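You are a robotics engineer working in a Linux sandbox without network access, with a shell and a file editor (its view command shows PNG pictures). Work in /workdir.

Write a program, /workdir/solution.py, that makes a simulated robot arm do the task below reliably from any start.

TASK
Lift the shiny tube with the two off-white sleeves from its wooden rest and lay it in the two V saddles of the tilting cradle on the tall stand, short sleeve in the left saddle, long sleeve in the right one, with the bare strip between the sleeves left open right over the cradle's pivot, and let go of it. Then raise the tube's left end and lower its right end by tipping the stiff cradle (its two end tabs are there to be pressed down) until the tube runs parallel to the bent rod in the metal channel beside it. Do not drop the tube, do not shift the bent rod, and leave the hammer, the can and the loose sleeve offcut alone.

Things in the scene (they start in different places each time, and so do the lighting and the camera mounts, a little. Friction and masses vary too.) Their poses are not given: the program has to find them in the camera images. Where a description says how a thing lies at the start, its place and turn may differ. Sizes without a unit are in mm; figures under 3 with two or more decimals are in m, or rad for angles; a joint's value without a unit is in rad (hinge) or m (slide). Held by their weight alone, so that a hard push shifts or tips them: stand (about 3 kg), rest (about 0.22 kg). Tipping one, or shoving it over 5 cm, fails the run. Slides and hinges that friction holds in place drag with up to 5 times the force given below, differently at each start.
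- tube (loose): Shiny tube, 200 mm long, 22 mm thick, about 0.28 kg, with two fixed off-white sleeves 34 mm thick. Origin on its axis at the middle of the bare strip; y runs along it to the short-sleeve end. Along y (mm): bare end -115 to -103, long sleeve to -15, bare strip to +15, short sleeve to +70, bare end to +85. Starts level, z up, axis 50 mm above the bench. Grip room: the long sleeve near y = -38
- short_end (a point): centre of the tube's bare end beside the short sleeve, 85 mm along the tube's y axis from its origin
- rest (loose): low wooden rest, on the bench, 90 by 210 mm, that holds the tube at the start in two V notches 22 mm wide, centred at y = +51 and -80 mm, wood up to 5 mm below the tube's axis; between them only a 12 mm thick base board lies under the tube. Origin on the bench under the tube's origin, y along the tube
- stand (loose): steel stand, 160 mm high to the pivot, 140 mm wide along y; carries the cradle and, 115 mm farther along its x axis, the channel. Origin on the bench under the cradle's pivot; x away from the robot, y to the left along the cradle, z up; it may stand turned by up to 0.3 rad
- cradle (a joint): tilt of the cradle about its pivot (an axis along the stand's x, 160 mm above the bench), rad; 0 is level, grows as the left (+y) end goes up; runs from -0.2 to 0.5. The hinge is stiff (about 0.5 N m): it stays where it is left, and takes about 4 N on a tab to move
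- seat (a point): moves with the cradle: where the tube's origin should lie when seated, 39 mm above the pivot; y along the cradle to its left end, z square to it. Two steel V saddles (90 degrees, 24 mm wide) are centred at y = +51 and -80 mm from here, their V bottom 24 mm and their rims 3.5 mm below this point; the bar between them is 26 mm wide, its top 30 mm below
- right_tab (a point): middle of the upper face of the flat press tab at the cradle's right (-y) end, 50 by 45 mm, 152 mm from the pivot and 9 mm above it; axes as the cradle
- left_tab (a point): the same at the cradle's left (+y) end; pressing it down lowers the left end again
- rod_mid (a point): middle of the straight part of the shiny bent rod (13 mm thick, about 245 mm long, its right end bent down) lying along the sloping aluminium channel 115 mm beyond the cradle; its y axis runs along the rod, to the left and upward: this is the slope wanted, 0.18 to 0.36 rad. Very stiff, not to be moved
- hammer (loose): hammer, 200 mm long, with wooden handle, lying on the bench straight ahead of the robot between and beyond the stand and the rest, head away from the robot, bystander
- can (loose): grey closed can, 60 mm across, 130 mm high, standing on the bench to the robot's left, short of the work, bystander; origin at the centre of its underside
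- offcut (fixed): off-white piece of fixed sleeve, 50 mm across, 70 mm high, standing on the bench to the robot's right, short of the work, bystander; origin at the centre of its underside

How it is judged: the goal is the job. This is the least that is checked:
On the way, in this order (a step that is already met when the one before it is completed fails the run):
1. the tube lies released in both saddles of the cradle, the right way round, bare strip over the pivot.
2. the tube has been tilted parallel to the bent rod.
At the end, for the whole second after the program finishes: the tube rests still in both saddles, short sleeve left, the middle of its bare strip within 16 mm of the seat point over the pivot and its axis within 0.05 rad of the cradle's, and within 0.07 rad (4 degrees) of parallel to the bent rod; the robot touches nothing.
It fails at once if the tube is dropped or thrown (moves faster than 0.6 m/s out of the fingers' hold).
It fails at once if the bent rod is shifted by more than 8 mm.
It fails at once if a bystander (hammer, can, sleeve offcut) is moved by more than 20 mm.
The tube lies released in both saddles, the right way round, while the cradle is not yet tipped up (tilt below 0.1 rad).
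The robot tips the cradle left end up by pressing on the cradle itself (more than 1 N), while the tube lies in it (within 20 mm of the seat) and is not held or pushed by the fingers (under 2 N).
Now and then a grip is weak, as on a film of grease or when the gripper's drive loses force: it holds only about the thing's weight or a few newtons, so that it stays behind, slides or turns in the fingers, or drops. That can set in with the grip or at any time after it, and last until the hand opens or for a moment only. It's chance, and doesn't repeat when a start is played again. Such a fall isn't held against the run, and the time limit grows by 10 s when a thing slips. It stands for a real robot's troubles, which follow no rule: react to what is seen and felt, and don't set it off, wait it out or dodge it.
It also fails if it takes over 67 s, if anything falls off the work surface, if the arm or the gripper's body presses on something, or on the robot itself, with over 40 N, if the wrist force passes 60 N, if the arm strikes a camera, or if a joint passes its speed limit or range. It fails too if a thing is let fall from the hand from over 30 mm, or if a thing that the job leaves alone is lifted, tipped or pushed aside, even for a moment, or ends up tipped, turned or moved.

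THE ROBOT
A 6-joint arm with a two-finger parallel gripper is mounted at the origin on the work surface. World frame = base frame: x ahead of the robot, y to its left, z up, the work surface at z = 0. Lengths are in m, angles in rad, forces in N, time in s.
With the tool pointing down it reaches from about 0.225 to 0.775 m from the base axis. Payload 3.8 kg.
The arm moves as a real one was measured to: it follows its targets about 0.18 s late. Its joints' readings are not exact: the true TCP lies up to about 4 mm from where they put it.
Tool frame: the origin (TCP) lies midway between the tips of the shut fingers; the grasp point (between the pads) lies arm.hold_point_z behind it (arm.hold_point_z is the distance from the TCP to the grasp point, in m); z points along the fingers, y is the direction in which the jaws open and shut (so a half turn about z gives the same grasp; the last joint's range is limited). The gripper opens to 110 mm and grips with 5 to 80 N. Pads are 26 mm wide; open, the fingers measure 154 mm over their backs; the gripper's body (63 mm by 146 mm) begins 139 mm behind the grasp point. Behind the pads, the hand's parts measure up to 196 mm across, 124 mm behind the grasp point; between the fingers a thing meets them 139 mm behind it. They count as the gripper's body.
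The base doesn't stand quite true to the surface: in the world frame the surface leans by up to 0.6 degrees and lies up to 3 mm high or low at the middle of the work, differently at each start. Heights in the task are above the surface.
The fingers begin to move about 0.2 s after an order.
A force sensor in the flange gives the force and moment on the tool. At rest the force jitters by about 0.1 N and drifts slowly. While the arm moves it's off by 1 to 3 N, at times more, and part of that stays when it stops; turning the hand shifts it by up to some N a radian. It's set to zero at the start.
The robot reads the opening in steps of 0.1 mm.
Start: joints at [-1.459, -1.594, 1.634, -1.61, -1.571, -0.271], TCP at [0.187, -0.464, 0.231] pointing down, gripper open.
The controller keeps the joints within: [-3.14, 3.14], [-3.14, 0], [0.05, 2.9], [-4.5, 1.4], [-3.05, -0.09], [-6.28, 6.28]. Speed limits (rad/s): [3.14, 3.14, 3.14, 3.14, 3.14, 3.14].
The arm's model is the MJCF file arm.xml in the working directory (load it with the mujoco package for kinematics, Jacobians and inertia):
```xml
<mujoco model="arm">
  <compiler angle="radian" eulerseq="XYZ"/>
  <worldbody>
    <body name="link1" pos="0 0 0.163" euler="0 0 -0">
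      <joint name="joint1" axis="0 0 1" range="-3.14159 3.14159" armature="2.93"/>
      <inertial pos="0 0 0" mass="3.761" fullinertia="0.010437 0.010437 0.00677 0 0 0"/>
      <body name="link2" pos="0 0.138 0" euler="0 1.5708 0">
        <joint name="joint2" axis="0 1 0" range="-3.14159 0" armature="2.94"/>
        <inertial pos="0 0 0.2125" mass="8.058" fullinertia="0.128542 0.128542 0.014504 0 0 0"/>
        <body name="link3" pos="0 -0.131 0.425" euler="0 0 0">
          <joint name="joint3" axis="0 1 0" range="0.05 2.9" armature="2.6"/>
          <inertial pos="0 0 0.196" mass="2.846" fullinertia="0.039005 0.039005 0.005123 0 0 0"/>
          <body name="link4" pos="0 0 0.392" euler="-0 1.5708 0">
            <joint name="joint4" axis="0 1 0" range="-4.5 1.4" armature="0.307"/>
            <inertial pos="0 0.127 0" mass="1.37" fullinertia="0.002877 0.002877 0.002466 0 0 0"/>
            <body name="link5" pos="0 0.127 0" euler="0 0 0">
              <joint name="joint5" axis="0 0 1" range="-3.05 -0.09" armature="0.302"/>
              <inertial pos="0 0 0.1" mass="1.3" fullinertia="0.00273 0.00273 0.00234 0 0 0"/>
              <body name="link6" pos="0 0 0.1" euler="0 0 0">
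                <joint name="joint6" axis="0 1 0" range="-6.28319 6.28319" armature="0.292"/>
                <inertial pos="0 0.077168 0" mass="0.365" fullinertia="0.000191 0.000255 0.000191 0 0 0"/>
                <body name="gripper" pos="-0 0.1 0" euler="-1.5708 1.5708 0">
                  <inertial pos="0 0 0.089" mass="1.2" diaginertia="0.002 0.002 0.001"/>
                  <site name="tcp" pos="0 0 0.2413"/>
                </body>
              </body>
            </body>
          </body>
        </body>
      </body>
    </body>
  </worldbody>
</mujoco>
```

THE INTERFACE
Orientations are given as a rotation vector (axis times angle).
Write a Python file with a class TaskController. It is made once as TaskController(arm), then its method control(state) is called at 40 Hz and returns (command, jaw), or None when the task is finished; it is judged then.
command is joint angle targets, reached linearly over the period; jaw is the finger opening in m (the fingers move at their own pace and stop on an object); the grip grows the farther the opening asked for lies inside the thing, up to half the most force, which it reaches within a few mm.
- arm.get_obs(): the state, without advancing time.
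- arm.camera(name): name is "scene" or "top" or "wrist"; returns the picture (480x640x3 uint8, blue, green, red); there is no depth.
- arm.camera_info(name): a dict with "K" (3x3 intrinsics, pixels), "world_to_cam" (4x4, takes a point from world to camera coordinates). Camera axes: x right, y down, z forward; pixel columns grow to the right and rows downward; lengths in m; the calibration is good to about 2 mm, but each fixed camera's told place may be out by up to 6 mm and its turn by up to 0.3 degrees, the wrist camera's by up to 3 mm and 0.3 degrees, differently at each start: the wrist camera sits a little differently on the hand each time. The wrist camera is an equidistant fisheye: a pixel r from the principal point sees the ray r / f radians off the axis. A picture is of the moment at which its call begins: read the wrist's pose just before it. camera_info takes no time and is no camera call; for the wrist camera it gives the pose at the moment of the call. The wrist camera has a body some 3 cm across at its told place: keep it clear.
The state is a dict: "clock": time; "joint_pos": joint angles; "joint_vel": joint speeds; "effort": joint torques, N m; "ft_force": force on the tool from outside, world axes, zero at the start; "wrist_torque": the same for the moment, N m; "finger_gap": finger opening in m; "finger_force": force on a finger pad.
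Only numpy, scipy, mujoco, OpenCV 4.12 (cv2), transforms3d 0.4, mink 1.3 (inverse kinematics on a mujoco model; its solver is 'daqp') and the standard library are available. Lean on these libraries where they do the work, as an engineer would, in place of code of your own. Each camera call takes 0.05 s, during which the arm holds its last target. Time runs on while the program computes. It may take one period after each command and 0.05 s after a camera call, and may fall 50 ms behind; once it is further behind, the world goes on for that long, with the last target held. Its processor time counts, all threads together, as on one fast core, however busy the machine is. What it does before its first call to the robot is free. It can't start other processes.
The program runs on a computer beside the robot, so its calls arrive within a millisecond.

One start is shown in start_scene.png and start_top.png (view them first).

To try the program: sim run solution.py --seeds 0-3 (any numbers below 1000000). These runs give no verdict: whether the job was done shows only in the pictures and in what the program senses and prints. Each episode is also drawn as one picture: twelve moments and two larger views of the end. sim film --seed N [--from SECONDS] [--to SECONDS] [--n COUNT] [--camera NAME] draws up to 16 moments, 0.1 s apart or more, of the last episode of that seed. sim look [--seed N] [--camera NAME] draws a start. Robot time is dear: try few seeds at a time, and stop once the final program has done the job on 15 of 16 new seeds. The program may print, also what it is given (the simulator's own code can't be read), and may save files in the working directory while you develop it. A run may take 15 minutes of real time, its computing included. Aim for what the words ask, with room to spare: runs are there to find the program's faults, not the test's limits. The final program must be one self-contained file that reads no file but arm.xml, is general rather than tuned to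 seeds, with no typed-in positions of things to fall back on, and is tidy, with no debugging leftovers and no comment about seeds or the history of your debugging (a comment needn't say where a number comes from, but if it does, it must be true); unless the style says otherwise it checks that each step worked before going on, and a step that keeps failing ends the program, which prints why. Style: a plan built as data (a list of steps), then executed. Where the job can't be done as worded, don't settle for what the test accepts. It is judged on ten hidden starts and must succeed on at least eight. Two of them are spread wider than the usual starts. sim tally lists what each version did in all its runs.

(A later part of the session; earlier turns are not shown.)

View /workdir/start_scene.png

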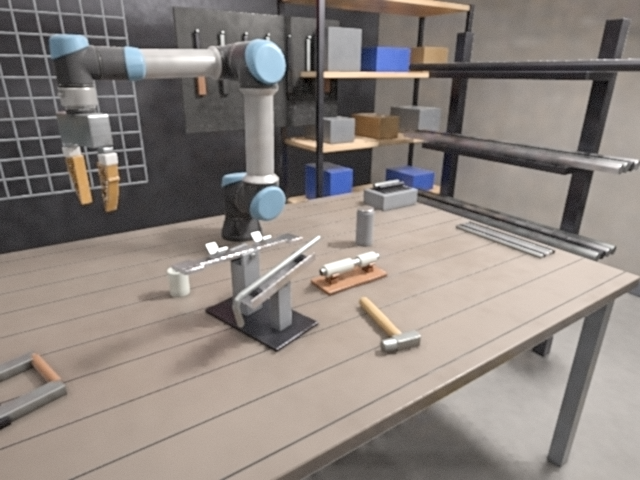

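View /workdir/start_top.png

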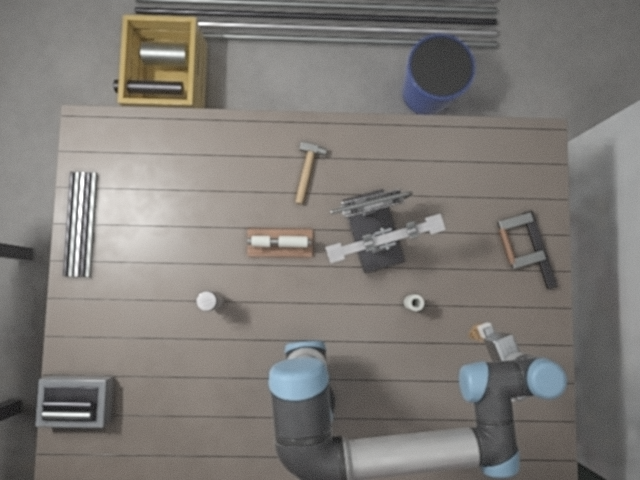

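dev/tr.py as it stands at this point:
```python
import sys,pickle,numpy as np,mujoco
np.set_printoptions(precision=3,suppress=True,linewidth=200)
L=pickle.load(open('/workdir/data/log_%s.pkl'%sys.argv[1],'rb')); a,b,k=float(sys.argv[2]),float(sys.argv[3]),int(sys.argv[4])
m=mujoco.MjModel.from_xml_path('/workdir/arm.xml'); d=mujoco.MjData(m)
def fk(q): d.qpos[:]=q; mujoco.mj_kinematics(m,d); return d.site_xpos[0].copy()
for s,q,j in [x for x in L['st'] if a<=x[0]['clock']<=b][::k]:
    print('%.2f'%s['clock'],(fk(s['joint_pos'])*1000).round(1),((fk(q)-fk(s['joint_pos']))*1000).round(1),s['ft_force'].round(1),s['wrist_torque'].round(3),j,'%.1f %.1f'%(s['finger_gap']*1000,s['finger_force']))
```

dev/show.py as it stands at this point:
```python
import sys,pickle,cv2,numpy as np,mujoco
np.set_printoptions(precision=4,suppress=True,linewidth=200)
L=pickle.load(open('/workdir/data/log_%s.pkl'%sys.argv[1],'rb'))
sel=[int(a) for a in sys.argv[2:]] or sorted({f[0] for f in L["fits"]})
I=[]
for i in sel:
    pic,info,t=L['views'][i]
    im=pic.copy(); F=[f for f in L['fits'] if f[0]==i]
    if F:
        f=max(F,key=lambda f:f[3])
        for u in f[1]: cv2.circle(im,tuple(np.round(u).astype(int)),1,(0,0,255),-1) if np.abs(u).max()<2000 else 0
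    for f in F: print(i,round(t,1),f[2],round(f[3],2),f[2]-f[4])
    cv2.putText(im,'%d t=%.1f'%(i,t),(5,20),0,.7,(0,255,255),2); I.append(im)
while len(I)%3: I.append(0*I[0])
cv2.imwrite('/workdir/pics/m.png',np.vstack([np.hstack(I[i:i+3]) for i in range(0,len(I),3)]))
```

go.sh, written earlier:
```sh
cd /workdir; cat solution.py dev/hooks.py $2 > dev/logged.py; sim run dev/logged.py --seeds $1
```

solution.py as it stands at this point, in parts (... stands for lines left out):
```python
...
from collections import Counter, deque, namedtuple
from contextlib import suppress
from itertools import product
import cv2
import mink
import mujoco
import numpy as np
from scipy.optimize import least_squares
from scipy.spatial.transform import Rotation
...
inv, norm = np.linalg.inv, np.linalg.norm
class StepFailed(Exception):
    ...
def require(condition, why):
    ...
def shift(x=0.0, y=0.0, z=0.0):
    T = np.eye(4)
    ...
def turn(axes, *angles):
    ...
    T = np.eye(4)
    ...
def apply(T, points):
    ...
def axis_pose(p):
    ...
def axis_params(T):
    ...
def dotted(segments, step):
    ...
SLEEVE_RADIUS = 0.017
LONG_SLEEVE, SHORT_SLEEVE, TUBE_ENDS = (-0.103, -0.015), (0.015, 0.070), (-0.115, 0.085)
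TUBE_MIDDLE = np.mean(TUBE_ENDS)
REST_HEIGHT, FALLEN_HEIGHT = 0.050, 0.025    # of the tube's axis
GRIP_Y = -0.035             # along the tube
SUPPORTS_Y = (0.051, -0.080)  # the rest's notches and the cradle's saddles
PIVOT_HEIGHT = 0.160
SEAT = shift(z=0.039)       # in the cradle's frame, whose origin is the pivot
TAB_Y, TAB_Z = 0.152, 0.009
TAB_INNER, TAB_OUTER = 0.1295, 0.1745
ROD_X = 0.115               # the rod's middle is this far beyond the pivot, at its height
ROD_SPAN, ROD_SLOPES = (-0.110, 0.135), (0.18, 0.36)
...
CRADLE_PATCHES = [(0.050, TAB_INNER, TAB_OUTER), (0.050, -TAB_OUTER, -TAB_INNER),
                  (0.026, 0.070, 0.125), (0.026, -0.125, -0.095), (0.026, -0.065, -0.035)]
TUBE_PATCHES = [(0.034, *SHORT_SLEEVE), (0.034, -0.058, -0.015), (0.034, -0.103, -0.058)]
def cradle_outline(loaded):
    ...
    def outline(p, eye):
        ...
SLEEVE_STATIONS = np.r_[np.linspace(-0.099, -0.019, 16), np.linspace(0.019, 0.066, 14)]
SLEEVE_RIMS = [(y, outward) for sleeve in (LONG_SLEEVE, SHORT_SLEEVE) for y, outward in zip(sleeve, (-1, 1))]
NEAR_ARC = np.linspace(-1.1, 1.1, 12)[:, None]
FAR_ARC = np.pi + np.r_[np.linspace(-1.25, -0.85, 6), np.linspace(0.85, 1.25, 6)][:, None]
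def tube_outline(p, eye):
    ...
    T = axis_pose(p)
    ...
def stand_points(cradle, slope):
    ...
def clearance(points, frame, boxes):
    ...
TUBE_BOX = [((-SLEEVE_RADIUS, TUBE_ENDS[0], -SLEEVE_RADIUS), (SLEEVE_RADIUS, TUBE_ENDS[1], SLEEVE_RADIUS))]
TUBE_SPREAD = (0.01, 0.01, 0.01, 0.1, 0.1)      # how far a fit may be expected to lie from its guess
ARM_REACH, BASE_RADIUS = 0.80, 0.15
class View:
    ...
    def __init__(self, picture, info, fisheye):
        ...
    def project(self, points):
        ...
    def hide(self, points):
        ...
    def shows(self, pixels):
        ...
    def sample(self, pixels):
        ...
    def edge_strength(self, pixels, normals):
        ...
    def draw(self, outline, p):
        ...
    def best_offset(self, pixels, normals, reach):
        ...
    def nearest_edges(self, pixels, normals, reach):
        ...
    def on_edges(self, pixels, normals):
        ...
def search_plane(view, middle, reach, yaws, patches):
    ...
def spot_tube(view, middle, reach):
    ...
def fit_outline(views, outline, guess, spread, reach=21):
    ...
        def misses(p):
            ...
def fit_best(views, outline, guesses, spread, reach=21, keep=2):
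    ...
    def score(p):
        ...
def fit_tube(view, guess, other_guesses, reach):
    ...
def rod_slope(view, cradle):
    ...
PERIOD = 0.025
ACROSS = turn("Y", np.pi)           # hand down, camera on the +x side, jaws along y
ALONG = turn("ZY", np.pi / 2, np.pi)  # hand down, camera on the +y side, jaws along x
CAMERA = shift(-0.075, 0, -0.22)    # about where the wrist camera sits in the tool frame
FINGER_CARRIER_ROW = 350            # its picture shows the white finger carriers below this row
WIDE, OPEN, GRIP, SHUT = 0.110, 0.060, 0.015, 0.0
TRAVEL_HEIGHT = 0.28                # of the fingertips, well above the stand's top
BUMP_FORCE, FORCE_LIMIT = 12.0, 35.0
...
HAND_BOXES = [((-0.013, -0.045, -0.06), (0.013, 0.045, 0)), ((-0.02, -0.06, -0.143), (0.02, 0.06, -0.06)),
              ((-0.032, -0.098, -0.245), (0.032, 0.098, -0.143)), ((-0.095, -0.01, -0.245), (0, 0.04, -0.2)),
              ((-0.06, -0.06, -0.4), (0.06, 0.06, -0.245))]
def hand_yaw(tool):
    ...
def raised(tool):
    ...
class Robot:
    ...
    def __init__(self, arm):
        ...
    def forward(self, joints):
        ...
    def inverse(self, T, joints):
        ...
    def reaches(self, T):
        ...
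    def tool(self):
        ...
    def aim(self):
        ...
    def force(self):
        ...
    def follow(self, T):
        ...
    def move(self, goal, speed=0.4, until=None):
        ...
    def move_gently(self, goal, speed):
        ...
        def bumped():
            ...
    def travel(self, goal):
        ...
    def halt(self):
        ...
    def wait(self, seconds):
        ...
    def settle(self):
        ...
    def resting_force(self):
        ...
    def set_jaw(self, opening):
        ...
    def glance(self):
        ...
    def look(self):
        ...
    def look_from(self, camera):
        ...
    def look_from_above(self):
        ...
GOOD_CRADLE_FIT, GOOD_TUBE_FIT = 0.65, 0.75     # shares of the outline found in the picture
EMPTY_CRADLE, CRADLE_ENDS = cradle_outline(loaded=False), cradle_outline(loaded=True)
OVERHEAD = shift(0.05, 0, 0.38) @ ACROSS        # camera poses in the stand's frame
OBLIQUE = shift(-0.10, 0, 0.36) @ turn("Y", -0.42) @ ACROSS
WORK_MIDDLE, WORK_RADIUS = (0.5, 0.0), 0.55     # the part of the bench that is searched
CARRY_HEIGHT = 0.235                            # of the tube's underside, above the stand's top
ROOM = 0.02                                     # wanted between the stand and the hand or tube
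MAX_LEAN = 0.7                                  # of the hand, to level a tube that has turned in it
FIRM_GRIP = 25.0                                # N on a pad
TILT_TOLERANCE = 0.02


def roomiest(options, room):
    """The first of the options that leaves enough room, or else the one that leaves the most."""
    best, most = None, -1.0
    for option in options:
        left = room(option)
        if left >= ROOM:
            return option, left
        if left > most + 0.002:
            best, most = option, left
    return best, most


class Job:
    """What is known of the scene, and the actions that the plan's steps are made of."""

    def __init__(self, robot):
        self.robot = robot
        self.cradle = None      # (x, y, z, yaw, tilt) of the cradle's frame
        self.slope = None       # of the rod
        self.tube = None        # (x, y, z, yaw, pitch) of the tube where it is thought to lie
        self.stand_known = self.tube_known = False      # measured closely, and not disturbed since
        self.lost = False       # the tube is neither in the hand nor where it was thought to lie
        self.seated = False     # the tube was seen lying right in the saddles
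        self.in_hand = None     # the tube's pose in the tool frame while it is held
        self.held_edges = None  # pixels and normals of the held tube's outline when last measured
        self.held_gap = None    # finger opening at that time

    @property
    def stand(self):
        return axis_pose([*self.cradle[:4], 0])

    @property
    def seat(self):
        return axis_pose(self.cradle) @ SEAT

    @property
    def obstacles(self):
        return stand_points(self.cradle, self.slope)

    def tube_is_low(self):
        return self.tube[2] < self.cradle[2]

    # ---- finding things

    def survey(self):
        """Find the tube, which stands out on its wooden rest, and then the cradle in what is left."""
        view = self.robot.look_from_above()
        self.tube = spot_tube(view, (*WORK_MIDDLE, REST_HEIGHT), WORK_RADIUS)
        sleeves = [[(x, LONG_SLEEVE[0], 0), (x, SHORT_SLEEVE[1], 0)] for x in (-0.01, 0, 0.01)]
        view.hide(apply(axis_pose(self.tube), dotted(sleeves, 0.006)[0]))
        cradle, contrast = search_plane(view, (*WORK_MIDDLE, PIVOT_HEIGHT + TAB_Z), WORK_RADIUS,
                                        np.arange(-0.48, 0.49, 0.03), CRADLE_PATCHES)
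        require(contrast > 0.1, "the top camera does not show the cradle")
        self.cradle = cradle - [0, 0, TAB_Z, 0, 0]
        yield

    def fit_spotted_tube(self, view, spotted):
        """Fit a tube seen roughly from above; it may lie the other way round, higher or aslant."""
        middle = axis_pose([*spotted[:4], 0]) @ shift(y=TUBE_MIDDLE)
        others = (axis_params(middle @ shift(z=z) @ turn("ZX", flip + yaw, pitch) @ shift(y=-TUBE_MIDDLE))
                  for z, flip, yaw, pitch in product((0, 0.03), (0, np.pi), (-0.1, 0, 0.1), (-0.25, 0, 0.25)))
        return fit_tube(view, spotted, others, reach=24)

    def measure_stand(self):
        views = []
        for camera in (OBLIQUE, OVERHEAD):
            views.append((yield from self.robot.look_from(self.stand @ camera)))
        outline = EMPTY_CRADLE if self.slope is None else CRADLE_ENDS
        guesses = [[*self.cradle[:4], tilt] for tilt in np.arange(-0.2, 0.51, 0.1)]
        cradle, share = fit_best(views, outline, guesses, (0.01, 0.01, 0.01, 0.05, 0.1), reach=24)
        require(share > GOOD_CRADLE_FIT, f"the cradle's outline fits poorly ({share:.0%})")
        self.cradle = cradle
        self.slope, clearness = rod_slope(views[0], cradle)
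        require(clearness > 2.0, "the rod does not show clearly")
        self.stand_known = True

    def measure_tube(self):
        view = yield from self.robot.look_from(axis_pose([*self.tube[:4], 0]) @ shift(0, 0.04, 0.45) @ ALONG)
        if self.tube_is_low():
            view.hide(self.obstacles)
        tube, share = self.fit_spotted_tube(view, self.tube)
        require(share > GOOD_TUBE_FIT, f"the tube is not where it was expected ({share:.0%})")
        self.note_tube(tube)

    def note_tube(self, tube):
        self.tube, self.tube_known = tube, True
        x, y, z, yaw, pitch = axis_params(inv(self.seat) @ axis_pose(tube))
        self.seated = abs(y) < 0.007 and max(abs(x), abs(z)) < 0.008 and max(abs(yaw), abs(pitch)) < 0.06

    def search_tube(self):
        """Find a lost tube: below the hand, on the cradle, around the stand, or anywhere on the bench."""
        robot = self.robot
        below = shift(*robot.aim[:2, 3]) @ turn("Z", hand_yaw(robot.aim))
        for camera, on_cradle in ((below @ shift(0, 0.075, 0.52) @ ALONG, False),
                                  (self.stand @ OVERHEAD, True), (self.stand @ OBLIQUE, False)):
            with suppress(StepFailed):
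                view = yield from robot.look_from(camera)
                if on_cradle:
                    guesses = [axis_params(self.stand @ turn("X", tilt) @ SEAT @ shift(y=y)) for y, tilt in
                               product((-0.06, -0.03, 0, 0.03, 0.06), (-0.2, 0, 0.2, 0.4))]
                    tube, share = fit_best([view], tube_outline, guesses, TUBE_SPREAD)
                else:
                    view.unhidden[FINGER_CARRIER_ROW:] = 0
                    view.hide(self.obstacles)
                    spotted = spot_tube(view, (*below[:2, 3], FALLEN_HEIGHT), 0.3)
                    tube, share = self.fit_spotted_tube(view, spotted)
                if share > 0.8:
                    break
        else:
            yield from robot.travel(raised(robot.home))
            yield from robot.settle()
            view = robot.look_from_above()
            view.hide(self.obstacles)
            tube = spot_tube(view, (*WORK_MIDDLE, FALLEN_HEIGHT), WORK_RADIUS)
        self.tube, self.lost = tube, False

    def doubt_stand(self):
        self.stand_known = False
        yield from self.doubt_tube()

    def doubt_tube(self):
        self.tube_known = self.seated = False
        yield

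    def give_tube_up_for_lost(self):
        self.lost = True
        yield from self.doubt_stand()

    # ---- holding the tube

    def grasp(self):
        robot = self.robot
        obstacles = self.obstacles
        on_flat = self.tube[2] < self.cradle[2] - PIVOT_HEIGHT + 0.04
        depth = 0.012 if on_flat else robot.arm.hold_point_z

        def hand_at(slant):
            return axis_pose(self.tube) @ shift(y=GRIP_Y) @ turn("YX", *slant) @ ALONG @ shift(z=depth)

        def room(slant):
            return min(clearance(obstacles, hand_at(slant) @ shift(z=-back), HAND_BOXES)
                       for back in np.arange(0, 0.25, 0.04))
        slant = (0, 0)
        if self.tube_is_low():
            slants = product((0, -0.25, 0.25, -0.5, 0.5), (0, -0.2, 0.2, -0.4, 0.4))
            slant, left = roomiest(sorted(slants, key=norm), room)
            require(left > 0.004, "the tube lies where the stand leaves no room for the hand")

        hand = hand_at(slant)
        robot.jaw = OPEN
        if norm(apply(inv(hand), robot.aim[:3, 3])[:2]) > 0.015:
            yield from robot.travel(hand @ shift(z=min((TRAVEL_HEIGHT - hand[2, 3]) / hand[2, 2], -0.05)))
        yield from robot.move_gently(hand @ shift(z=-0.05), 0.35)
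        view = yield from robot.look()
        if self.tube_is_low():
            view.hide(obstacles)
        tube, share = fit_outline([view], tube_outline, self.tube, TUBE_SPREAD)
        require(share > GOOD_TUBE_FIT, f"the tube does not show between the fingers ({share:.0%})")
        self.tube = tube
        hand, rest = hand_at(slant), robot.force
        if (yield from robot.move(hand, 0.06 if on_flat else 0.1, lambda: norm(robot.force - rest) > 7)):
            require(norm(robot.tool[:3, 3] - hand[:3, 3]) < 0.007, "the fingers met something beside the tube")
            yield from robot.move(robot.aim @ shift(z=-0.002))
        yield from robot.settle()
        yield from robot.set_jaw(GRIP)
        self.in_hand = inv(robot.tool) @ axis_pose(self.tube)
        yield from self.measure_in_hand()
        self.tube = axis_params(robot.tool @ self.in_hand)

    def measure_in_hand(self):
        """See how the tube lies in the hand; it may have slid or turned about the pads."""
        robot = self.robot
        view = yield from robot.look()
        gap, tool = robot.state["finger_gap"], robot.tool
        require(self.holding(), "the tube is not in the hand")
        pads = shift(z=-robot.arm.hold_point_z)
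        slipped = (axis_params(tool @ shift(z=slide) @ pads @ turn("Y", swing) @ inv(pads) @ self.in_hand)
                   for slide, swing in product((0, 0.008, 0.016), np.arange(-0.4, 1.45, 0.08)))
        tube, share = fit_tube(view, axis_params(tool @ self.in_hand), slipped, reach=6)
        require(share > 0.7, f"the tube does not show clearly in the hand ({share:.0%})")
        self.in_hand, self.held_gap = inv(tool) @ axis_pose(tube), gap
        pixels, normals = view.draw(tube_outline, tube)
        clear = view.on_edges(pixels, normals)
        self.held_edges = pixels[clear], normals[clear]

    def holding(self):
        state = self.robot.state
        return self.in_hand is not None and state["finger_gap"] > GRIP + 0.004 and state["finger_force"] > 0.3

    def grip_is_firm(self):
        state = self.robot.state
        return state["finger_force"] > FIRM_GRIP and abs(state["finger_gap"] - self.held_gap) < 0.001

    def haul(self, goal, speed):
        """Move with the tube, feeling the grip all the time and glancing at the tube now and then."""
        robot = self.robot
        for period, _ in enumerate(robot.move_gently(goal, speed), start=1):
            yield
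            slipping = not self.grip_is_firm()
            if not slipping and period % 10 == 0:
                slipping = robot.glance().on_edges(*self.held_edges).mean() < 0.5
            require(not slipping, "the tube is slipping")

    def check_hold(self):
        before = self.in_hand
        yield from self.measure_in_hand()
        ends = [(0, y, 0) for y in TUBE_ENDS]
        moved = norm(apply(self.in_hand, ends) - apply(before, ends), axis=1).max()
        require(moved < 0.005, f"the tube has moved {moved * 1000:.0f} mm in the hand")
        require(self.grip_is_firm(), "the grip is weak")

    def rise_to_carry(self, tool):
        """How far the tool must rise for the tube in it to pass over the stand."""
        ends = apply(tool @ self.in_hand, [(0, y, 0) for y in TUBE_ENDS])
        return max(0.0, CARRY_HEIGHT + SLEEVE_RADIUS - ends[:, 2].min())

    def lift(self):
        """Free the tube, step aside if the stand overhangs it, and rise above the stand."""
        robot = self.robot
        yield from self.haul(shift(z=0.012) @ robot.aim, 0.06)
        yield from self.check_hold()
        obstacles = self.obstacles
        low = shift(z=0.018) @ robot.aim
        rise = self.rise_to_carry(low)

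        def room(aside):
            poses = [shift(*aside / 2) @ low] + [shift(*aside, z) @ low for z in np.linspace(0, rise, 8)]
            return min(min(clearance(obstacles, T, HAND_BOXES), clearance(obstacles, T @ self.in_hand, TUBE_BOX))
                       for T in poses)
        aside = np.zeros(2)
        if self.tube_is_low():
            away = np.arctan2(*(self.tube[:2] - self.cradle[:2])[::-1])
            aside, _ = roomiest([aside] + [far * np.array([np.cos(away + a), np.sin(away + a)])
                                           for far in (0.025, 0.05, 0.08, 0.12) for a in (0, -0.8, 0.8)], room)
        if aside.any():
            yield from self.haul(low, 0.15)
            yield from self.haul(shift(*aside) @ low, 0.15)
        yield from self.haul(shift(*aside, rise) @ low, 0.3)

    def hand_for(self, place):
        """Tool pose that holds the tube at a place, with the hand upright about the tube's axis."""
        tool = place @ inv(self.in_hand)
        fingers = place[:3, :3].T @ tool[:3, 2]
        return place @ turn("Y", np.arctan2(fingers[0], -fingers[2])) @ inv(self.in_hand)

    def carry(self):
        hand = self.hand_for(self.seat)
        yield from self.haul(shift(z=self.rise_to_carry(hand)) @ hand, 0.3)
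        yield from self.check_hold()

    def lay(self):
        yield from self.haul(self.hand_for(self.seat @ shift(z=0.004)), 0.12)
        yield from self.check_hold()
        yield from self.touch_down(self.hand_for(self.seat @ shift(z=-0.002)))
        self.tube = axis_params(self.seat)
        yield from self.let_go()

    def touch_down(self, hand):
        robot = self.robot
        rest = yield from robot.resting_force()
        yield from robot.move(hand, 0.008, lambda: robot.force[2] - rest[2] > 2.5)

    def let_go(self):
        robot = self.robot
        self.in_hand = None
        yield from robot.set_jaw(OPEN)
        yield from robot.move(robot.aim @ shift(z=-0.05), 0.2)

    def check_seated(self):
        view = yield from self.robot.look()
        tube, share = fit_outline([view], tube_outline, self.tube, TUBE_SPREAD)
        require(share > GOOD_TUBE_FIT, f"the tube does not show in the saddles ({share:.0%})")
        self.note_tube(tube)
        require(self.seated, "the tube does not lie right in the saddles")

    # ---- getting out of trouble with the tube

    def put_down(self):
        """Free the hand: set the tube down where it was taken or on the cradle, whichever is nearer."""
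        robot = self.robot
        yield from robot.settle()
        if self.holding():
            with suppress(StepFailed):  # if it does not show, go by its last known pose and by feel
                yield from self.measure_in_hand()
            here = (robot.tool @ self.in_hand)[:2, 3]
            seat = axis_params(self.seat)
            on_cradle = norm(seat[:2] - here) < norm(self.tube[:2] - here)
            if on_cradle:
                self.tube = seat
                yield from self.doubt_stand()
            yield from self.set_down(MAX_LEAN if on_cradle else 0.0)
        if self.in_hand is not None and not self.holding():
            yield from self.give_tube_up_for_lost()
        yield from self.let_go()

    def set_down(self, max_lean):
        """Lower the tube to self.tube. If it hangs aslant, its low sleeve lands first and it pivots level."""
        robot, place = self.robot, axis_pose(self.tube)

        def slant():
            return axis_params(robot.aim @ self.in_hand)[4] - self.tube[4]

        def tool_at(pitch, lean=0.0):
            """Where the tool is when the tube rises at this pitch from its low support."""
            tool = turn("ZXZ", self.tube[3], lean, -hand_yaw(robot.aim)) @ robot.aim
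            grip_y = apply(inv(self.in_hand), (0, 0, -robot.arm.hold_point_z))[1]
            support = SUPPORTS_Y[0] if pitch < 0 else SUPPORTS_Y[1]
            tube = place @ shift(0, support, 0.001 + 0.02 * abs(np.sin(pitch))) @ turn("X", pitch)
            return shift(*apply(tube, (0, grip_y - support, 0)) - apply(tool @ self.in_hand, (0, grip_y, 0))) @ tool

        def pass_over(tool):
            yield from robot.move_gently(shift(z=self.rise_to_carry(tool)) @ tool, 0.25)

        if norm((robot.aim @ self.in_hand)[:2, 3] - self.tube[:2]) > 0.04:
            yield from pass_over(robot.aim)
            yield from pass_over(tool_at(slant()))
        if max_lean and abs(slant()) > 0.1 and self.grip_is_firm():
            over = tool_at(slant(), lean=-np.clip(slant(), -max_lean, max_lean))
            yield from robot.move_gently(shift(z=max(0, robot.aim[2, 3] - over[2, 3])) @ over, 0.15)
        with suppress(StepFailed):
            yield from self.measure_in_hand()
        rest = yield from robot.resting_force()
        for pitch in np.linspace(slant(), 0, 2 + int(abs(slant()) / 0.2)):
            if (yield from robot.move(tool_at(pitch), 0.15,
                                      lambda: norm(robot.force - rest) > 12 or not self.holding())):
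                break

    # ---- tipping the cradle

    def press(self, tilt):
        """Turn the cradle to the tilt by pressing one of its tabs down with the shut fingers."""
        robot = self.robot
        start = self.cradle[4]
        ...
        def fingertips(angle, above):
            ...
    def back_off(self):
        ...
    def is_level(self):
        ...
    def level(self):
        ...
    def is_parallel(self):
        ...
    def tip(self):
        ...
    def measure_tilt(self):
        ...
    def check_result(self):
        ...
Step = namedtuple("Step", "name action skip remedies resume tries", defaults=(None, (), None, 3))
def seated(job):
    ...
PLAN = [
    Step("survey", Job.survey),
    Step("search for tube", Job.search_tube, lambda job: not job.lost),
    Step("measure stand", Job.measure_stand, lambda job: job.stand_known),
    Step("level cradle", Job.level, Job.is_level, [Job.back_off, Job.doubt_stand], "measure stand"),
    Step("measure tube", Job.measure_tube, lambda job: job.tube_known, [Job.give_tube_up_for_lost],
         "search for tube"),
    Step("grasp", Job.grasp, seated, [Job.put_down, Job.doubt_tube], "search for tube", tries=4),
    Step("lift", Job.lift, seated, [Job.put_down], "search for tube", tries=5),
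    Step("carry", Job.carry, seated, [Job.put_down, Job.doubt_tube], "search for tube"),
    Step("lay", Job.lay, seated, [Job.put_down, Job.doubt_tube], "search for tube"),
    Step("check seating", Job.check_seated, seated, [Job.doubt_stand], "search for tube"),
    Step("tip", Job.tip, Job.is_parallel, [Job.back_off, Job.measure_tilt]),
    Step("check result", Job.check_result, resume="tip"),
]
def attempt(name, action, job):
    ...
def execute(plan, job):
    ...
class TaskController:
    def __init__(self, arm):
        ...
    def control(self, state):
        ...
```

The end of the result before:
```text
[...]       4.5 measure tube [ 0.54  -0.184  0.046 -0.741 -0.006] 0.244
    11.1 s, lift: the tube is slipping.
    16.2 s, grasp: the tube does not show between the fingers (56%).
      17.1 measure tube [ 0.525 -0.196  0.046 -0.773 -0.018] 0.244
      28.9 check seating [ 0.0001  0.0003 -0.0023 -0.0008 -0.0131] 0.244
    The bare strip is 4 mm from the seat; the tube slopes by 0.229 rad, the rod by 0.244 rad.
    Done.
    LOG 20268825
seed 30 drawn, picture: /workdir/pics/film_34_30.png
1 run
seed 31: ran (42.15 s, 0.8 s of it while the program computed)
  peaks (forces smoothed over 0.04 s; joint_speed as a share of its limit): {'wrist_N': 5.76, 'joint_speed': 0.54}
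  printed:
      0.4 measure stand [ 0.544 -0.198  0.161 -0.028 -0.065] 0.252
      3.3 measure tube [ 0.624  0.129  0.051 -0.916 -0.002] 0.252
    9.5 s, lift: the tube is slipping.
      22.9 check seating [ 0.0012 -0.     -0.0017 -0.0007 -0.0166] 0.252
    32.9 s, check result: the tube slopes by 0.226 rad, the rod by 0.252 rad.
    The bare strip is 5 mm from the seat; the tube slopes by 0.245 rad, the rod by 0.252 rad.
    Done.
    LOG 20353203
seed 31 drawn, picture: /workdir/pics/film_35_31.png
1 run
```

```bash
cd /workdir; python dev/tr.py 20268825 10.9 15.5 6;python dev/show.py 20268825 | cut -c1-90 | sed -n 1,40p; echo; python dev/tr.py 20353203 9.0 10.2 4;  python dev/tr.py 20353203 19.5 23 6
```

View /workdir/pics/m.png

```text
10.90 [ 515.3 -210.3  127.7] [-0.2  0.2 42.3] [-0.4 -4.4 -5.9] [ 0.071  0.047 -0.102] 0.015 31.0 40.0
11.10 [ 515.6 -210.5  177.1] [-0.6  0.4 30.1] [-0.1 -4.8 -1.4] [ 0.084  0.004 -0.107] 0.015 32.1 8.1
11.25 [ 515.5 -210.4  199.8] [-0.4  0.3  7.5] [ 0.4 -3.9 -1.4] [ 0.133 -0.064 -0.102] 0.015 33.2 2.3
11.40 [ 514.9 -210.2  205.4] [0.2 0.1 1.8] [ 0.6 -4.  -3.8] [ 0.249 -0.162 -0.122] 0.015 31.0 40.0
11.55 [ 514.9 -210.   206.6] [ 0.1 -0.1  0.6] [ 0.  -4.3 -4. ] [ 0.005  0.043 -0.123] 0.015 31.0 40.0
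11.87 [ 514.9 -210.   206.9] [ 0.2 -0.1  0.4] [-0.1 -4.7 -4. ] [ 0.081 -0.021 -0.11 ] 0.015 31.0 40.0
12.02 [ 514.9 -210.   206.8] [ 1.1  0.9 -1.9] [-0.1 -4.5 -4.1] [ 0.046  0.02  -0.109] 0.015 31.0 40.0
12.17 [ 516.3 -208.7  203.9] [  4.6   4.9 -10.3] [-0.1 -5.  -2.9] [-0.009  0.036 -0.124] 0.015 31.0 40.0
12.32 [ 520.7 -204.   193.7] [  7.6   8.2 -17.5] [-1.2 -4.7 -2.6] [-0.007 -0.006 -0.108] 0.015 31.0 40.0
12.47 [ 527.5 -196.7  177.7] [  8.4   9.1 -19.3] [-0.7 -4.7 -2.8] [ 0.041 -0.04  -0.128] 0.015 31.0 40.0
12.62 [ 534.6 -188.8  160.8] [  6.7   7.1 -15. ] [ 0.4 -4.2 -3.9] [ 0.077 -0.072 -0.109] 0.015 31.0 40.0
12.77 [ 539.8 -182.9  148.1] [ 2.7  2.6 -6.4] [ 0.7 -4.5 -4. ] [ 0.119 -0.105 -0.132] 0.015 31.0 40.0
12.92 [ 540.7 -182.   141.3] [ -6.6  -7.4 -11.5] [ 0.5 -2.9 -2.2] [ 0.178 -0.226 -0.123] 0.015 31.0 40.0
13.07 [ 535.5 -187.9  131.9] [-5.5 -6.  -9.2] [ 1.  -2.9 -1.2] [ 0.492 -0.578 -0.1  ] 0.015 31.0 40.0
13.22 [ 530.3 -193.8  122.4] [ -7.2  -7.6 -14.3] [-0.9 -3.1  3.8] [ 0.158  0.357 -0.061] 0.015 30.8 40.0
13.37 [ 525.4 -199.2  113.8] [2.6 2.6 4.5] [-3.4 -8.   3.1] [-1.046  0.811 -0.124] 0.06 31.0 40.0
13.52 [ 527.4 -197.2  117. ] [0.7 0.7 1.3] [ 0.  -4.1 -0.2] [ 0.136 -0.041 -0.108] 0.06 40.0 0.0
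13.67 [ 527.9 -196.7  118.1] [0.1 0.1 0.2] [ 0.3 -4.4 -0.5] [ 0.1   -0.019 -0.125] 0.06 59.0 0.0
13.82 [ 528.  -196.6  118.3] [0.1 0.  1.9] [ 0.3 -4.4 -0.5] [ 0.103 -0.015 -0.12 ] 0.06 60.0 0.0
13.97 [ 527.8 -196.4  122.3] [ 0.4  0.1 21. ] [-0.1 -4.  -1.8] [ 0.108 -0.027 -0.106] 0.06 60.0 0.0
14.12 [ 528.3 -196.4  141.6] [ 0.1  0.3 24.9] [ 0.9 -4.2 -0.1] [ 0.1   -0.01  -0.113] 0.06 60.0 0.0
14.27 [ 528.7 -196.4  161.3] [-0.3  0.3 16.8] [ 0.8 -4.2  0.3] [ 0.105 -0.015 -0.119] 0.06 60.0 0.0
14.42 [ 528.4 -196.1  179.1] [ 0.1 -0.  40.9] [ 1.6 -3.5 -1.8] [ 0.119 -0.003 -0.107] 0.06 60.0 0.0
14.57 [ 529.  -196.4  216.3] [-0.5  0.3 48.8] [ 0.6 -4.2 -0.5] [ 0.104 -0.015 -0.101] 0.06 60.0 0.0
14.72 [ 529.3 -196.7  256.8] [-1.4  0.1 23.2] [ 0.6 -4.   1.3] [ 0.095 -0.022 -0.108] 0.06 60.0 0.0
14.87 [ 526.7 -198.5  275.2] [-10.2  -9.5   4.8] [ 0.6 -3.   0.8] [ 0.238 -0.126 -0.123] 0.06 60.0 0.0
15.02 [ 519.3 -205.6  278.7] [-3.3 -3.  -7.7] [ 0.9 -4.2  0.9] [-0.005  0.067 -0.097] 0.06 60.0 0.0
15.17 [ 516.9 -208.2  269.5] [ -1.1  -0.5 -30.4] [ 0.5 -5.   1.8] [ 0.055  0.017 -0.102] 0.06 60.0 0.0
15.32 [ 516.6 -209.1  240.7] [ -1.    0.1 -48.8] [-0.9 -4.7  1.2] [ 0.063 -0.009 -0.109] 0.06 60.0 0.0
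15.47 [ 516.6 -209.7  196.8] [ -1.3   0.3 -55.4] [-1.1 -2.5 -0.6] [ 0.087 -0.025 -0.104] 0.06 60.0 0.0
1 3.3 [0.4765 0.1436 0.1566 0.0485 0.2291] 0.99 [ 0.0029  0.0039 -0.0034 -0.0115  0.2291]
1 3.3 [ 0.4765  0.1436  0.1566  0.0485 -0.0394] 0.99 [ 0.0029  0.0039 -0.0034 -0.0115  0.0
2 4.5 [0.4765 0.1436 0.1566 0.0485 0.2291] 0.99 [ 0.0029  0.0039 -0.0034 -0.0115  0.2291]
2 4.5 [ 0.4765  0.1436  0.1566  0.0485 -0.0394] 0.99 [ 0.0029  0.0039 -0.0034 -0.0115  0.0
3 6.5 [ 0.5399 -0.1836  0.0464 -0.7408 -0.0062] 1.0 [ 0.0043  0.0014 -0.0036 -0.01   -0.00
4 7.8 [ 0.5389 -0.1841  0.0462 -0.743  -0.0115] 1.0 [-0.0011 -0.0006 -0.0002 -0.0022 -0.00
5 9.4 [ 0.5385 -0.1841  0.0468 -0.7449 -0.008 ] 0.92 [-0.0004  0.      0.0006 -0.002   0.0
7 10.1 [ 0.5382 -0.1839  0.0579 -0.745  -0.0149] 0.94 [-0.      0.     -0.0003 -0.0001 -0.
11 11.6 [ 0.5353 -0.1876  0.2186 -0.7425 -0.0645] 0.65 [-0.003  -0.0036 -0.007   0.0025 -0
11 11.6 [ 0.5261 -0.197   0.1711 -0.7373 -0.9839] 0.92 [-0.0004 -0.0002 -0.0085  0.0083  0
11 11.6 [ 0.5267 -0.1964  0.1768 -0.734  -1.0018] 0.59 [ 0.0002  0.0004 -0.0108  0.0117  0
11 11.6 [ 0.5262 -0.197   0.1711 -0.7379 -0.9844] 0.96 [-0.0019 -0.0019 -0.01    0.0075 -0
11 11.6 [ 0.5257 -0.1975  0.1718 -0.7439 -1.0172] 0.86 [ 0.0008  0.0011 -0.0065  0.0021  0
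12 11.7 [ 0.5261 -0.197   0.1712 -0.7369 -0.986 ] 0.95 [-0.0001 -0.     -0.      0.0009 -0
13 16.2 [ 0.5428 -0.1761  0.0547 -0.7602  0.0684] 0.56 [ 0.0043  0.008   0.0079 -0.0152  0
14 18.1 [ 0.5252 -0.1962  0.0456 -0.7729 -0.0183] 1.0 [-0.0132 -0.012  -0.0012 -0.028  -0.
15 19.5 [ 0.5243 -0.1971  0.0461 -0.7746 -0.0129] 1.0 [-0.0009 -0.0009  0.0005 -0.0016  0.
16 21.1 [ 0.5241 -0.1971  0.0466 -0.7755 -0.0096] 0.91 [-0.0002 -0.      0.0006 -0.0009  0
18 21.8 [ 0.5239 -0.197   0.0578 -0.7756 -0.0145] 0.91 [-0.      0.     -0.0002 -0.0001 -0
30 25.4 [ 0.4764  0.1448  0.2553  0.0493 -0.0355] 0.88 [ 0.0001 -0.0001  0.0003  0.0015  0
34 26.7 [ 0.4762  0.1453  0.1992  0.0493 -0.0399] 0.91 [ 0.      0.     -0.0001  0.0008 -0
35 29.3 [ 0.4766  0.1453  0.1932  0.0476 -0.0524] 0.94 [ 0.0001  0.0002 -0.0023 -0.0008 -0
36 37.6 [0.4775 0.1371 0.1919 0.0485 0.2291] 0.92 [ 0.0006  0.002  -0.0028  0.      0.0091
36 37.6 [0.4775 0.1371 0.1919 0.0485 0.2295] 0.92 [ 0.0005  0.0035 -0.0024  0.     -0.0305

9.01 [595.2 107.5  82.8] [ 0.2  0.  41.2] [-6.8 -1.3 -4.5] [-0.038  0.092  0.007] 0.015 31.0 40.0
9.16 [596.  107.5 118. ] [-0.6  0.  35.5] [-4.8 -0.9  0. ] [-0.015 -0.029 -0.   ] 0.015 31.0 40.0
9.26 [595.7 107.5 138.7] [-0.3  0.  42.9] [-5.3 -0.9 -3.9] [-0.019  0.123  0.034] 0.015 31.0 40.0
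9.36 [595.9 107.5 163.2] [-0.5  0.  42.2] [-4.7 -1.  -2.3] [-0.038  0.067  0.005] 0.015 31.0 40.0
9.51 [596.1 107.5 195.6] [-0.6  0.  19.5] [-5.  -0.7 -1.6] [0.012 0.078 0.019] 0.015 31.1 17.2
9.61 [595.9 107.5 207.7] [-0.4  0.   7.4] [-5.6 -1.3 -1.3] [0.01  0.048 0.024] 0.015 29.6 40.0
9.71 [595.6 107.5 212.5] [-0.2  0.   2.6] [-5.5 -0.9 -2.7] [-0.036  0.103  0.01 ] 0.015 29.6 40.0
9.81 [595.4 107.5 214.1] [ 0. -0.  1.] [-5.3 -1.1 -2.7] [-0.029  0.08   0.013] 0.015 29.6 40.0
9.91 [595.3 107.5 214.6] [0.1 0.  0.5] [-4.8 -1.2 -2.7] [-0.032  0.086  0.013] 0.015 29.6 40.0
19.51 [ 540.3 -231.   240.5] [ 0.  -0.4  0.2] [-5.6 -3.3 -1.9] [0.1   0.026 0.073] 0.015 29.6 40.0
19.82 [ 540.2 -231.3  240.5] [ 0.1 -0.1 -1.2] [-5.  -3.2 -2.4] [0.122 0.034 0.068] 0.015 29.6 40.0
19.98 [ 540.3 -231.3  238.3] [ 0.1  0.  -9.4] [-5.5 -3.5 -1.8] [0.124 0.036 0.076] 0.015 29.6 40.0
20.18 [ 540.4 -231.3  227.3] [  0.1   0.1 -14.9] [-5.  -4.3 -1. ] [0.109 0.014 0.069] 0.015 29.6 40.0
20.38 [ 540.5 -231.2  208.6] [  0.1   0.1 -12.2] [-5.  -3.9 -2.5] [0.109 0.013 0.073] 0.015 29.6 40.0
20.52 [ 540.5 -231.1  197.3] [ 0.1  0.  -9.8] [-5.2 -4.4 -1.5] [0.115 0.039 0.076] 0.015 29.6 40.0
20.68 [ 540.4 -231.   189.5] [ 0.2 -0.1 -2.6] [-5.5 -3.5 -2.4] [0.106 0.008 0.071] 0.015 29.6 40.0
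20.82 [ 540.4 -231.   187.2] [ 0.1 -0.1 -0.3] [-5.3 -4.  -1.8] [0.118 0.02  0.074] 0.015 29.6 40.0
21.02 [ 540.5 -231.   186.7] [ 0.1 -0.1  0.2] [-5.4 -3.6 -1.7] [0.105 0.023 0.07 ] 0.015 29.6 40.0
21.18 [ 540.5 -231.   186.7] [ 0.1 -0.1  0.2] [-5.  -3.9 -1.8] [0.111 0.029 0.063] 0.015 29.6 40.0
21.32 [ 540.5 -231.   186.6] [ 0.1 -0.1 -0.2] [-5.2 -4.  -1.8] [0.124 0.029 0.078] 0.015 29.6 40.0
21.48 [ 540.5 -231.   186.2] [ 0.1 -0.2 -0.6] [-5.3 -3.6 -1.3] [0.126 0.016 0.057] 0.015 29.6 40.0
21.62 [ 540.5 -231.1  185.4] [ 0.1 -0.2 -0.9] [-5.4 -3.9 -1.5] [0.116 0.029 0.061] 0.015 29.6 40.0
21.77 [ 540.5 -231.2  184.4] [ 0.1 -0.2 -1.1] [-5.5 -3.8 -1.6] [0.093 0.04  0.081] 0.015 29.6 40.0
21.93 [ 540.5 -231.3  183.2] [ 0.1 -0.2 -1. ] [-5.6 -3.7 -1.6] [0.114 0.029 0.089] 0.015 29.6 40.0
22.07 [ 540.7 -231.4  182.4] [-0.1  0.   0.1] [-4.2 -3.7  1.2] [ 0.187 -0.317  0.111] 0.06 29.6 40.0
22.23 [ 540.8 -231.4  182.3] [-0.2  0.   0.1] [-3.9 -4.  -0.2] [ 0.035 -0.525  0.121] 0.06 29.6 40.0
22.38 [ 540.6 -231.3  182.4] [-0.  0.  0.] [-5.4 -3.9  0.2] [0.114 0.041 0.069] 0.06 55.2 0.0
22.52 [ 540.6 -231.3  182.5] [0. 0. 0.] [-5.2 -3.9  0.7] [0.12  0.046 0.079] 0.06 59.7 0.0
22.68 [ 540.5 -231.3  183. ] [ 0.1  0.5 10.6] [-5.2 -3.9 -0.9] [0.129 0.036 0.085] 0.06 60.0 0.0
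22.82 [ 540.5 -230.6  194.4] [ 0.2  1.4 26.9] [-5.  -3.8 -1.5] [0.108 0.042 0.061] 0.06 60.0 0.0
22.98 [ 540.9 -229.7  217.1] [-0.3  1.  15.3] [-4.9 -3.5  0.5] [0.105 0.041 0.059] 0.06 60.0 0.0
```

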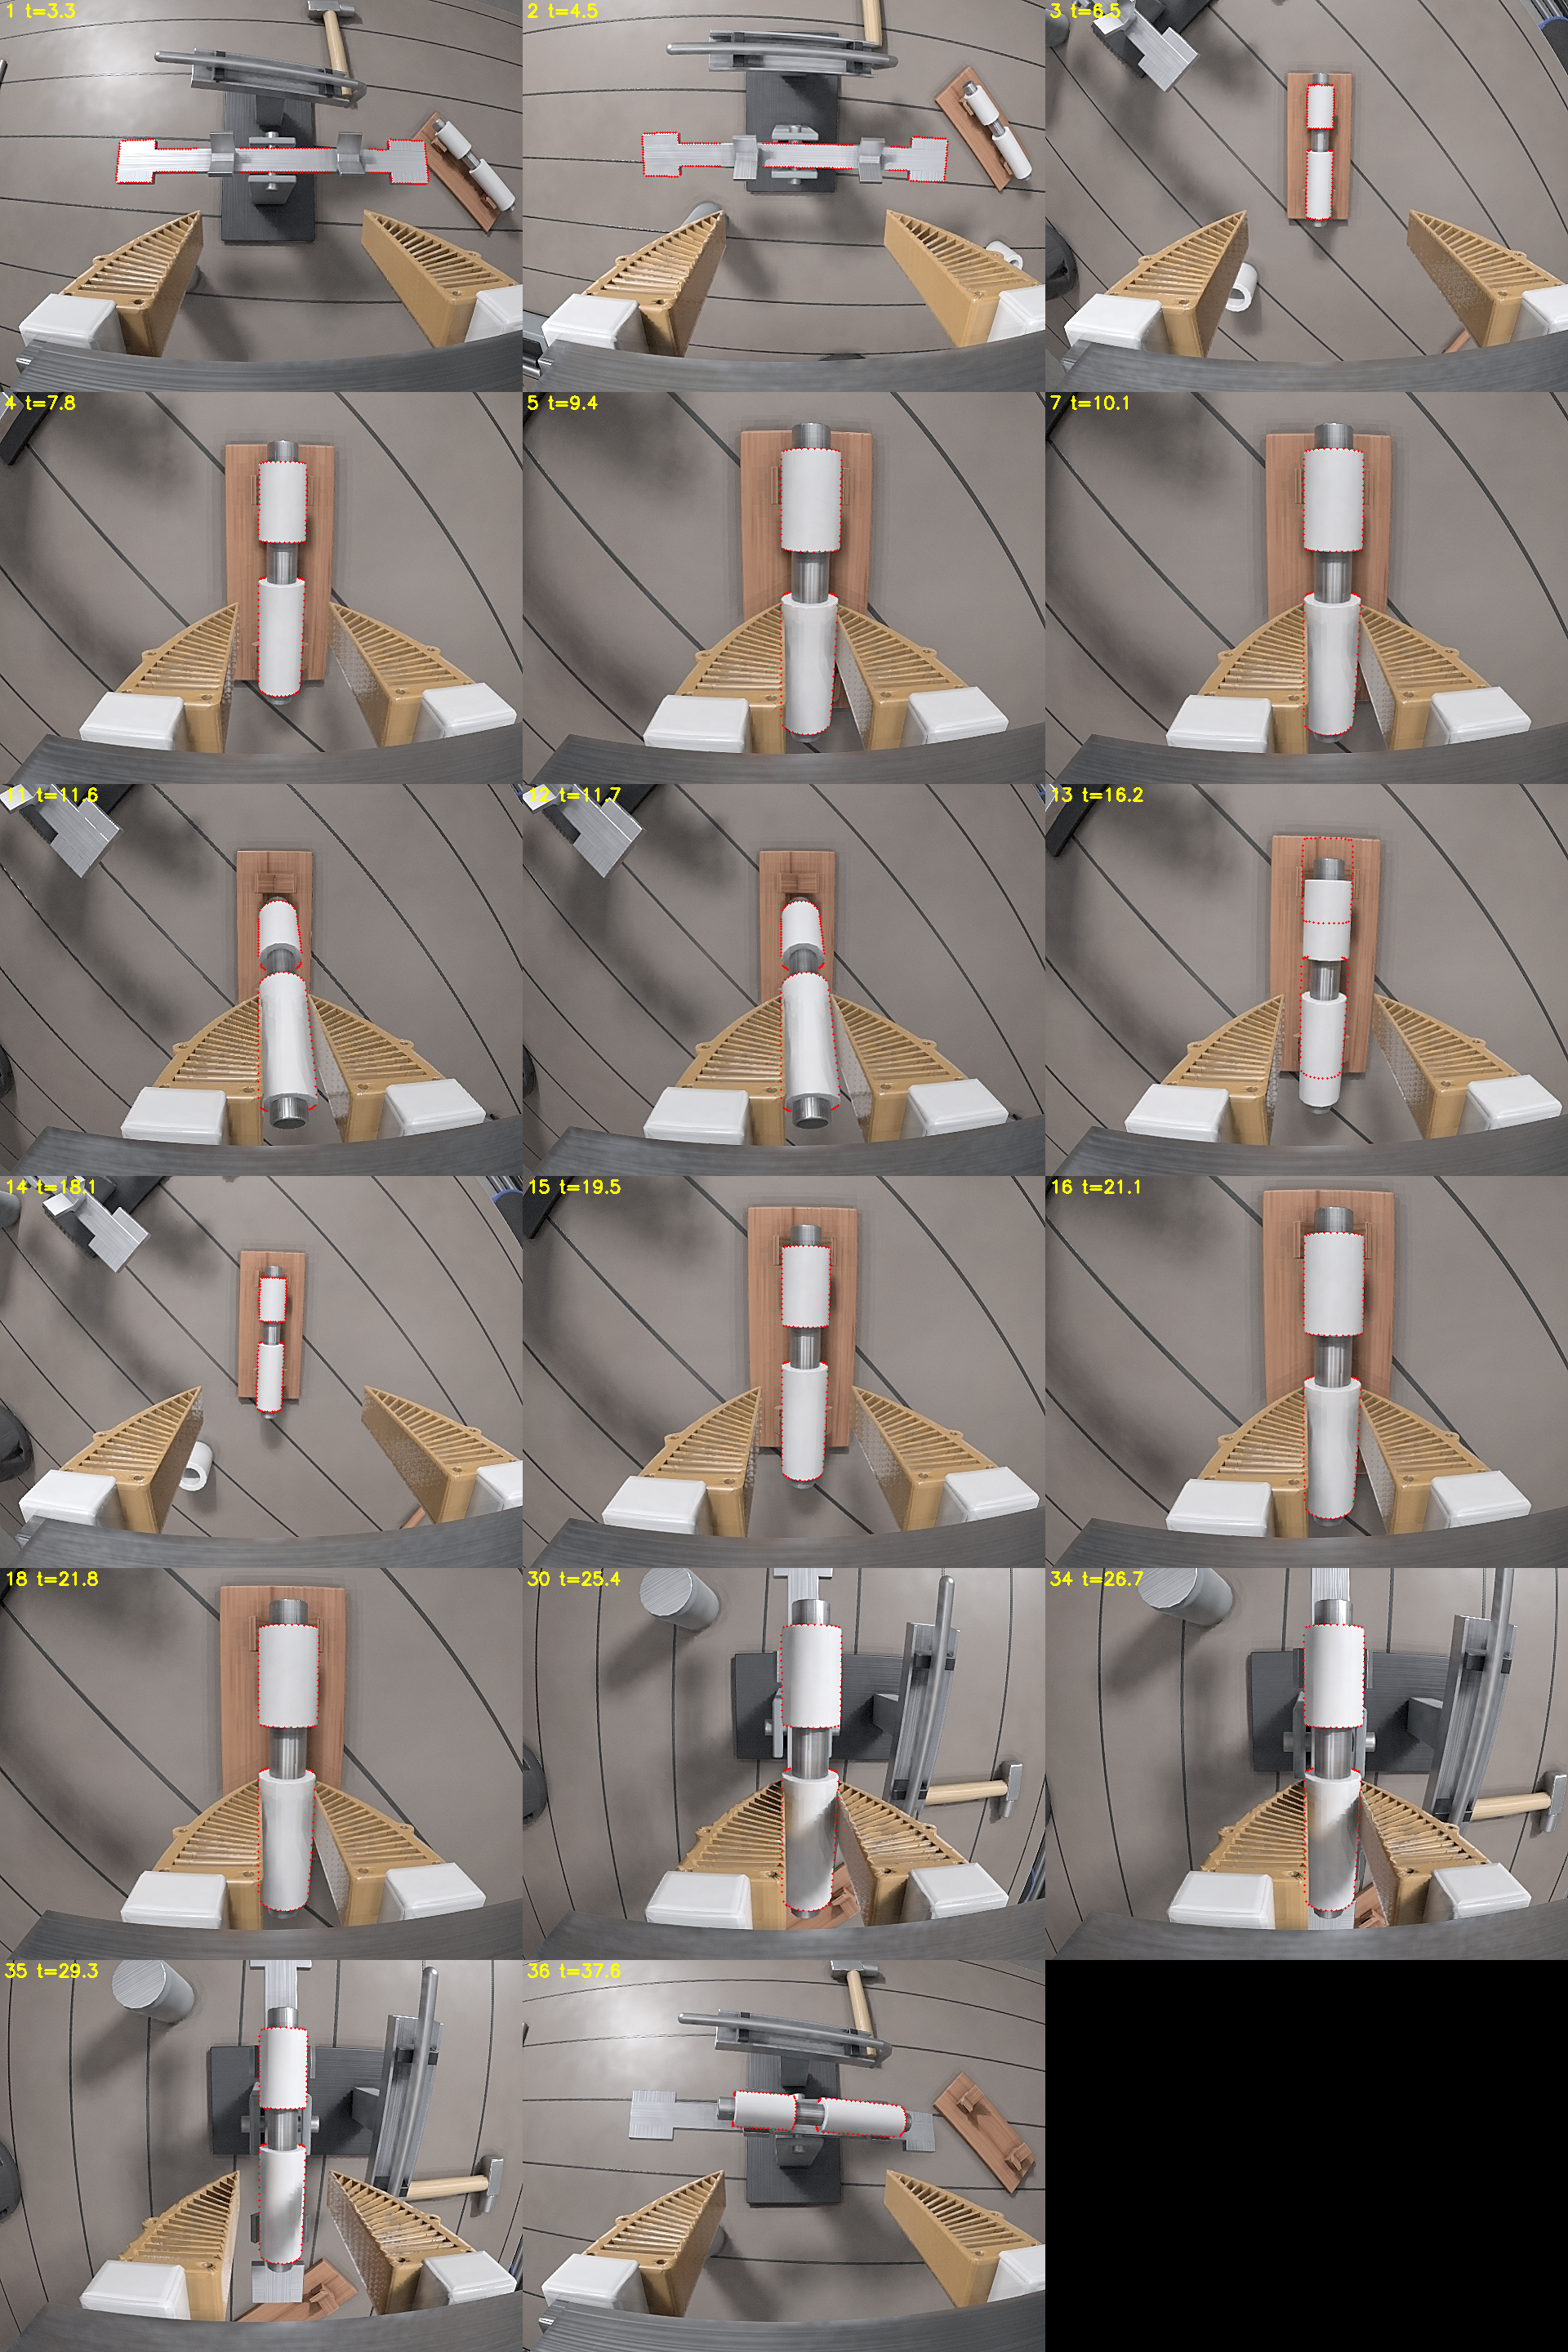

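```bash
cd /workdir; python - <<'E'
s=open('solution.py').read()
def rep(a,b):
    global s
    assert s.count(a)==1,(s.count(a),a)
    s=s.replace(a,b)
def cut(a,b,new):
    global s
    i=s.index(a); j=s.index(b,i); s=s[:i]+new+s[j:]
cut("    def put_down(self):","        if self.in_hand is not None and not",'''    def put_down(self):
        """Free the hand: set the tube down where it was taken or on the cradle, whichever is nearer.

        A tube that has turned in a grip that is firm again goes to the cradle, where the hand has room to lean.
        """
        robot = self.robot
        yield from robot.settle()
        if self.holding():
            with suppress(StepFailed):  # if it does not show, go by its last known pose and by feel
                yield from self.measure_in_hand()
            held, seat = axis_params(robot.tool @ self.in_hand), axis_params(self.seat)
            lean = abs(held[4] - self.tube[4]) > 0.2 and self.grip_is_firm()
            if lean or norm(seat[:2] - held[:2]) < norm(self.tube[:2] - held[:2]):
                self.tube = seat
                yield from self.doubt_stand()
            yield from self.set_down(lean)
''')
rep("def set_down(self, max_lean):","def set_down(self, lean):")
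rep("def tool_at(pitch, lean=0.0):","def tool_at(pitch, swing=0.0):")
rep("self.tube[3], lean, -hand_yaw","self.tube[3], swing, -hand_yaw")
cut("        if max_lean and abs(slant())","    # ---- tipping",'''        if lean:
            leaning = np.arcsin((place[:3, :3].T @ robot.aim[:3, 2])[1])
            swing = np.clip(leaning - slant(), -MAX_LEAN, MAX_LEAN) - leaning
            yield from pass_over(tool_at(slant() + swing, swing))
        with suppress(StepFailed):
            yield from self.measure_in_hand()
        rest = yield from robot.resting_force()

        def blocked():
            return norm(robot.force - rest) > 8 or not self.holding()

        pitches = np.linspace(slant(), 0, 2 + int(abs(slant()) / 0.15))
        for pitch in pitches:
            if (yield from robot.move(tool_at(pitch), 0.1, blocked)):
                if not self.holding() or abs(pitch) < 0.15:
                    break
                yield from robot.set_jaw(EASED_GRIP)    # supported at one end, the tube can now pivot
        yield from robot.settle()
        if self.holding():
            with suppress(StepFailed):
                yield from self.measure_in_hand()
            height = apply(robot.tool @ self.in_hand, (0, TUBE_MIDDLE, 0))[2] - self.tube[2]
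            require(height < 0.022, f"the tube is held up {height * 1000:.0f} mm above its place")

''')
rep("pitches = np.linspace(slant(), 0, 2 + int(abs(slant()) / 0.15))\n        for pitch in pitches:","for pitch in np.linspace(slant(), 0, 2 + int(abs(slant()) / 0.15)):")
rep("MAX_LEAN = 0.7 ","EASED_GRIP = 2 * SLEEVE_RADIUS - 0.002           # finger opening that holds the tube but lets it turn\nMAX_LEAN = 0.9 ")
open('solution.py','w').write(s)
E
bash dev/go.sh 30 dev/e3.py; sed -i 's/DUR=0.2;/DUR=0.26;/;s/DELAY=2.0/DELAY=1.5/' dev/e4.py;  bash dev/go.sh 32 dev/e4.py
```

```text
seed 30: ran (38.05 s, 1.12 s of it while the program computed)
  peaks (forces smoothed over 0.04 s; joint_speed as a share of its limit): {'wrist_N': 6.42, 'joint_speed': 0.55}
  printed:
      0.6 measure stand [ 0.477  0.144  0.157  0.048 -0.04 ] 0.244
      4.7 measure tube [ 0.54  -0.184  0.046 -0.741 -0.007] 0.244
    9.9 s, lift: the tube is slipping.
    15.3 s, lift: the tube is slipping.
      22.7 measure stand [ 0.476  0.144  0.156  0.048 -0.039] 0.244
      26.7 measure tube [ 0.477  0.145  0.194  0.049 -0.04 ] 0.244
    The bare strip is 2 mm from the seat; the tube slopes by 0.228 rad, the rod by 0.244 rad.
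    Done.
    LOG 20485521
seed 30 drawn, picture: /workdir/pics/film_36_30.png
1 run
seed 32: ran (32.19 s, 1.19 s of it while the program computed)
  peaks (forces smoothed over 0.04 s; joint_speed as a share of its limit): {'wrist_N': 6.74, 'joint_speed': 0.55}
  printed:
      0.5 measure stand [ 0.54  -0.216  0.162 -0.117  0.039] 0.26
      3.4 measure tube [ 0.534  0.097  0.05   0.365 -0.022] 0.26
    12.0 s, carry: the tube is slipping.
      16.4 measure stand [ 0.54  -0.216  0.162 -0.117  0.038] 0.26
      20.2 measure tube [ 0.54  -0.218  0.2   -0.117  0.028] 0.26
    The bare strip is 2 mm from the seat; the tube slopes by 0.257 rad, the rod by 0.260 rad.
    Done.
    LOG 20557935
seed 32 drawn, picture: /workdir/pics/film_37_32.png
1 run
```

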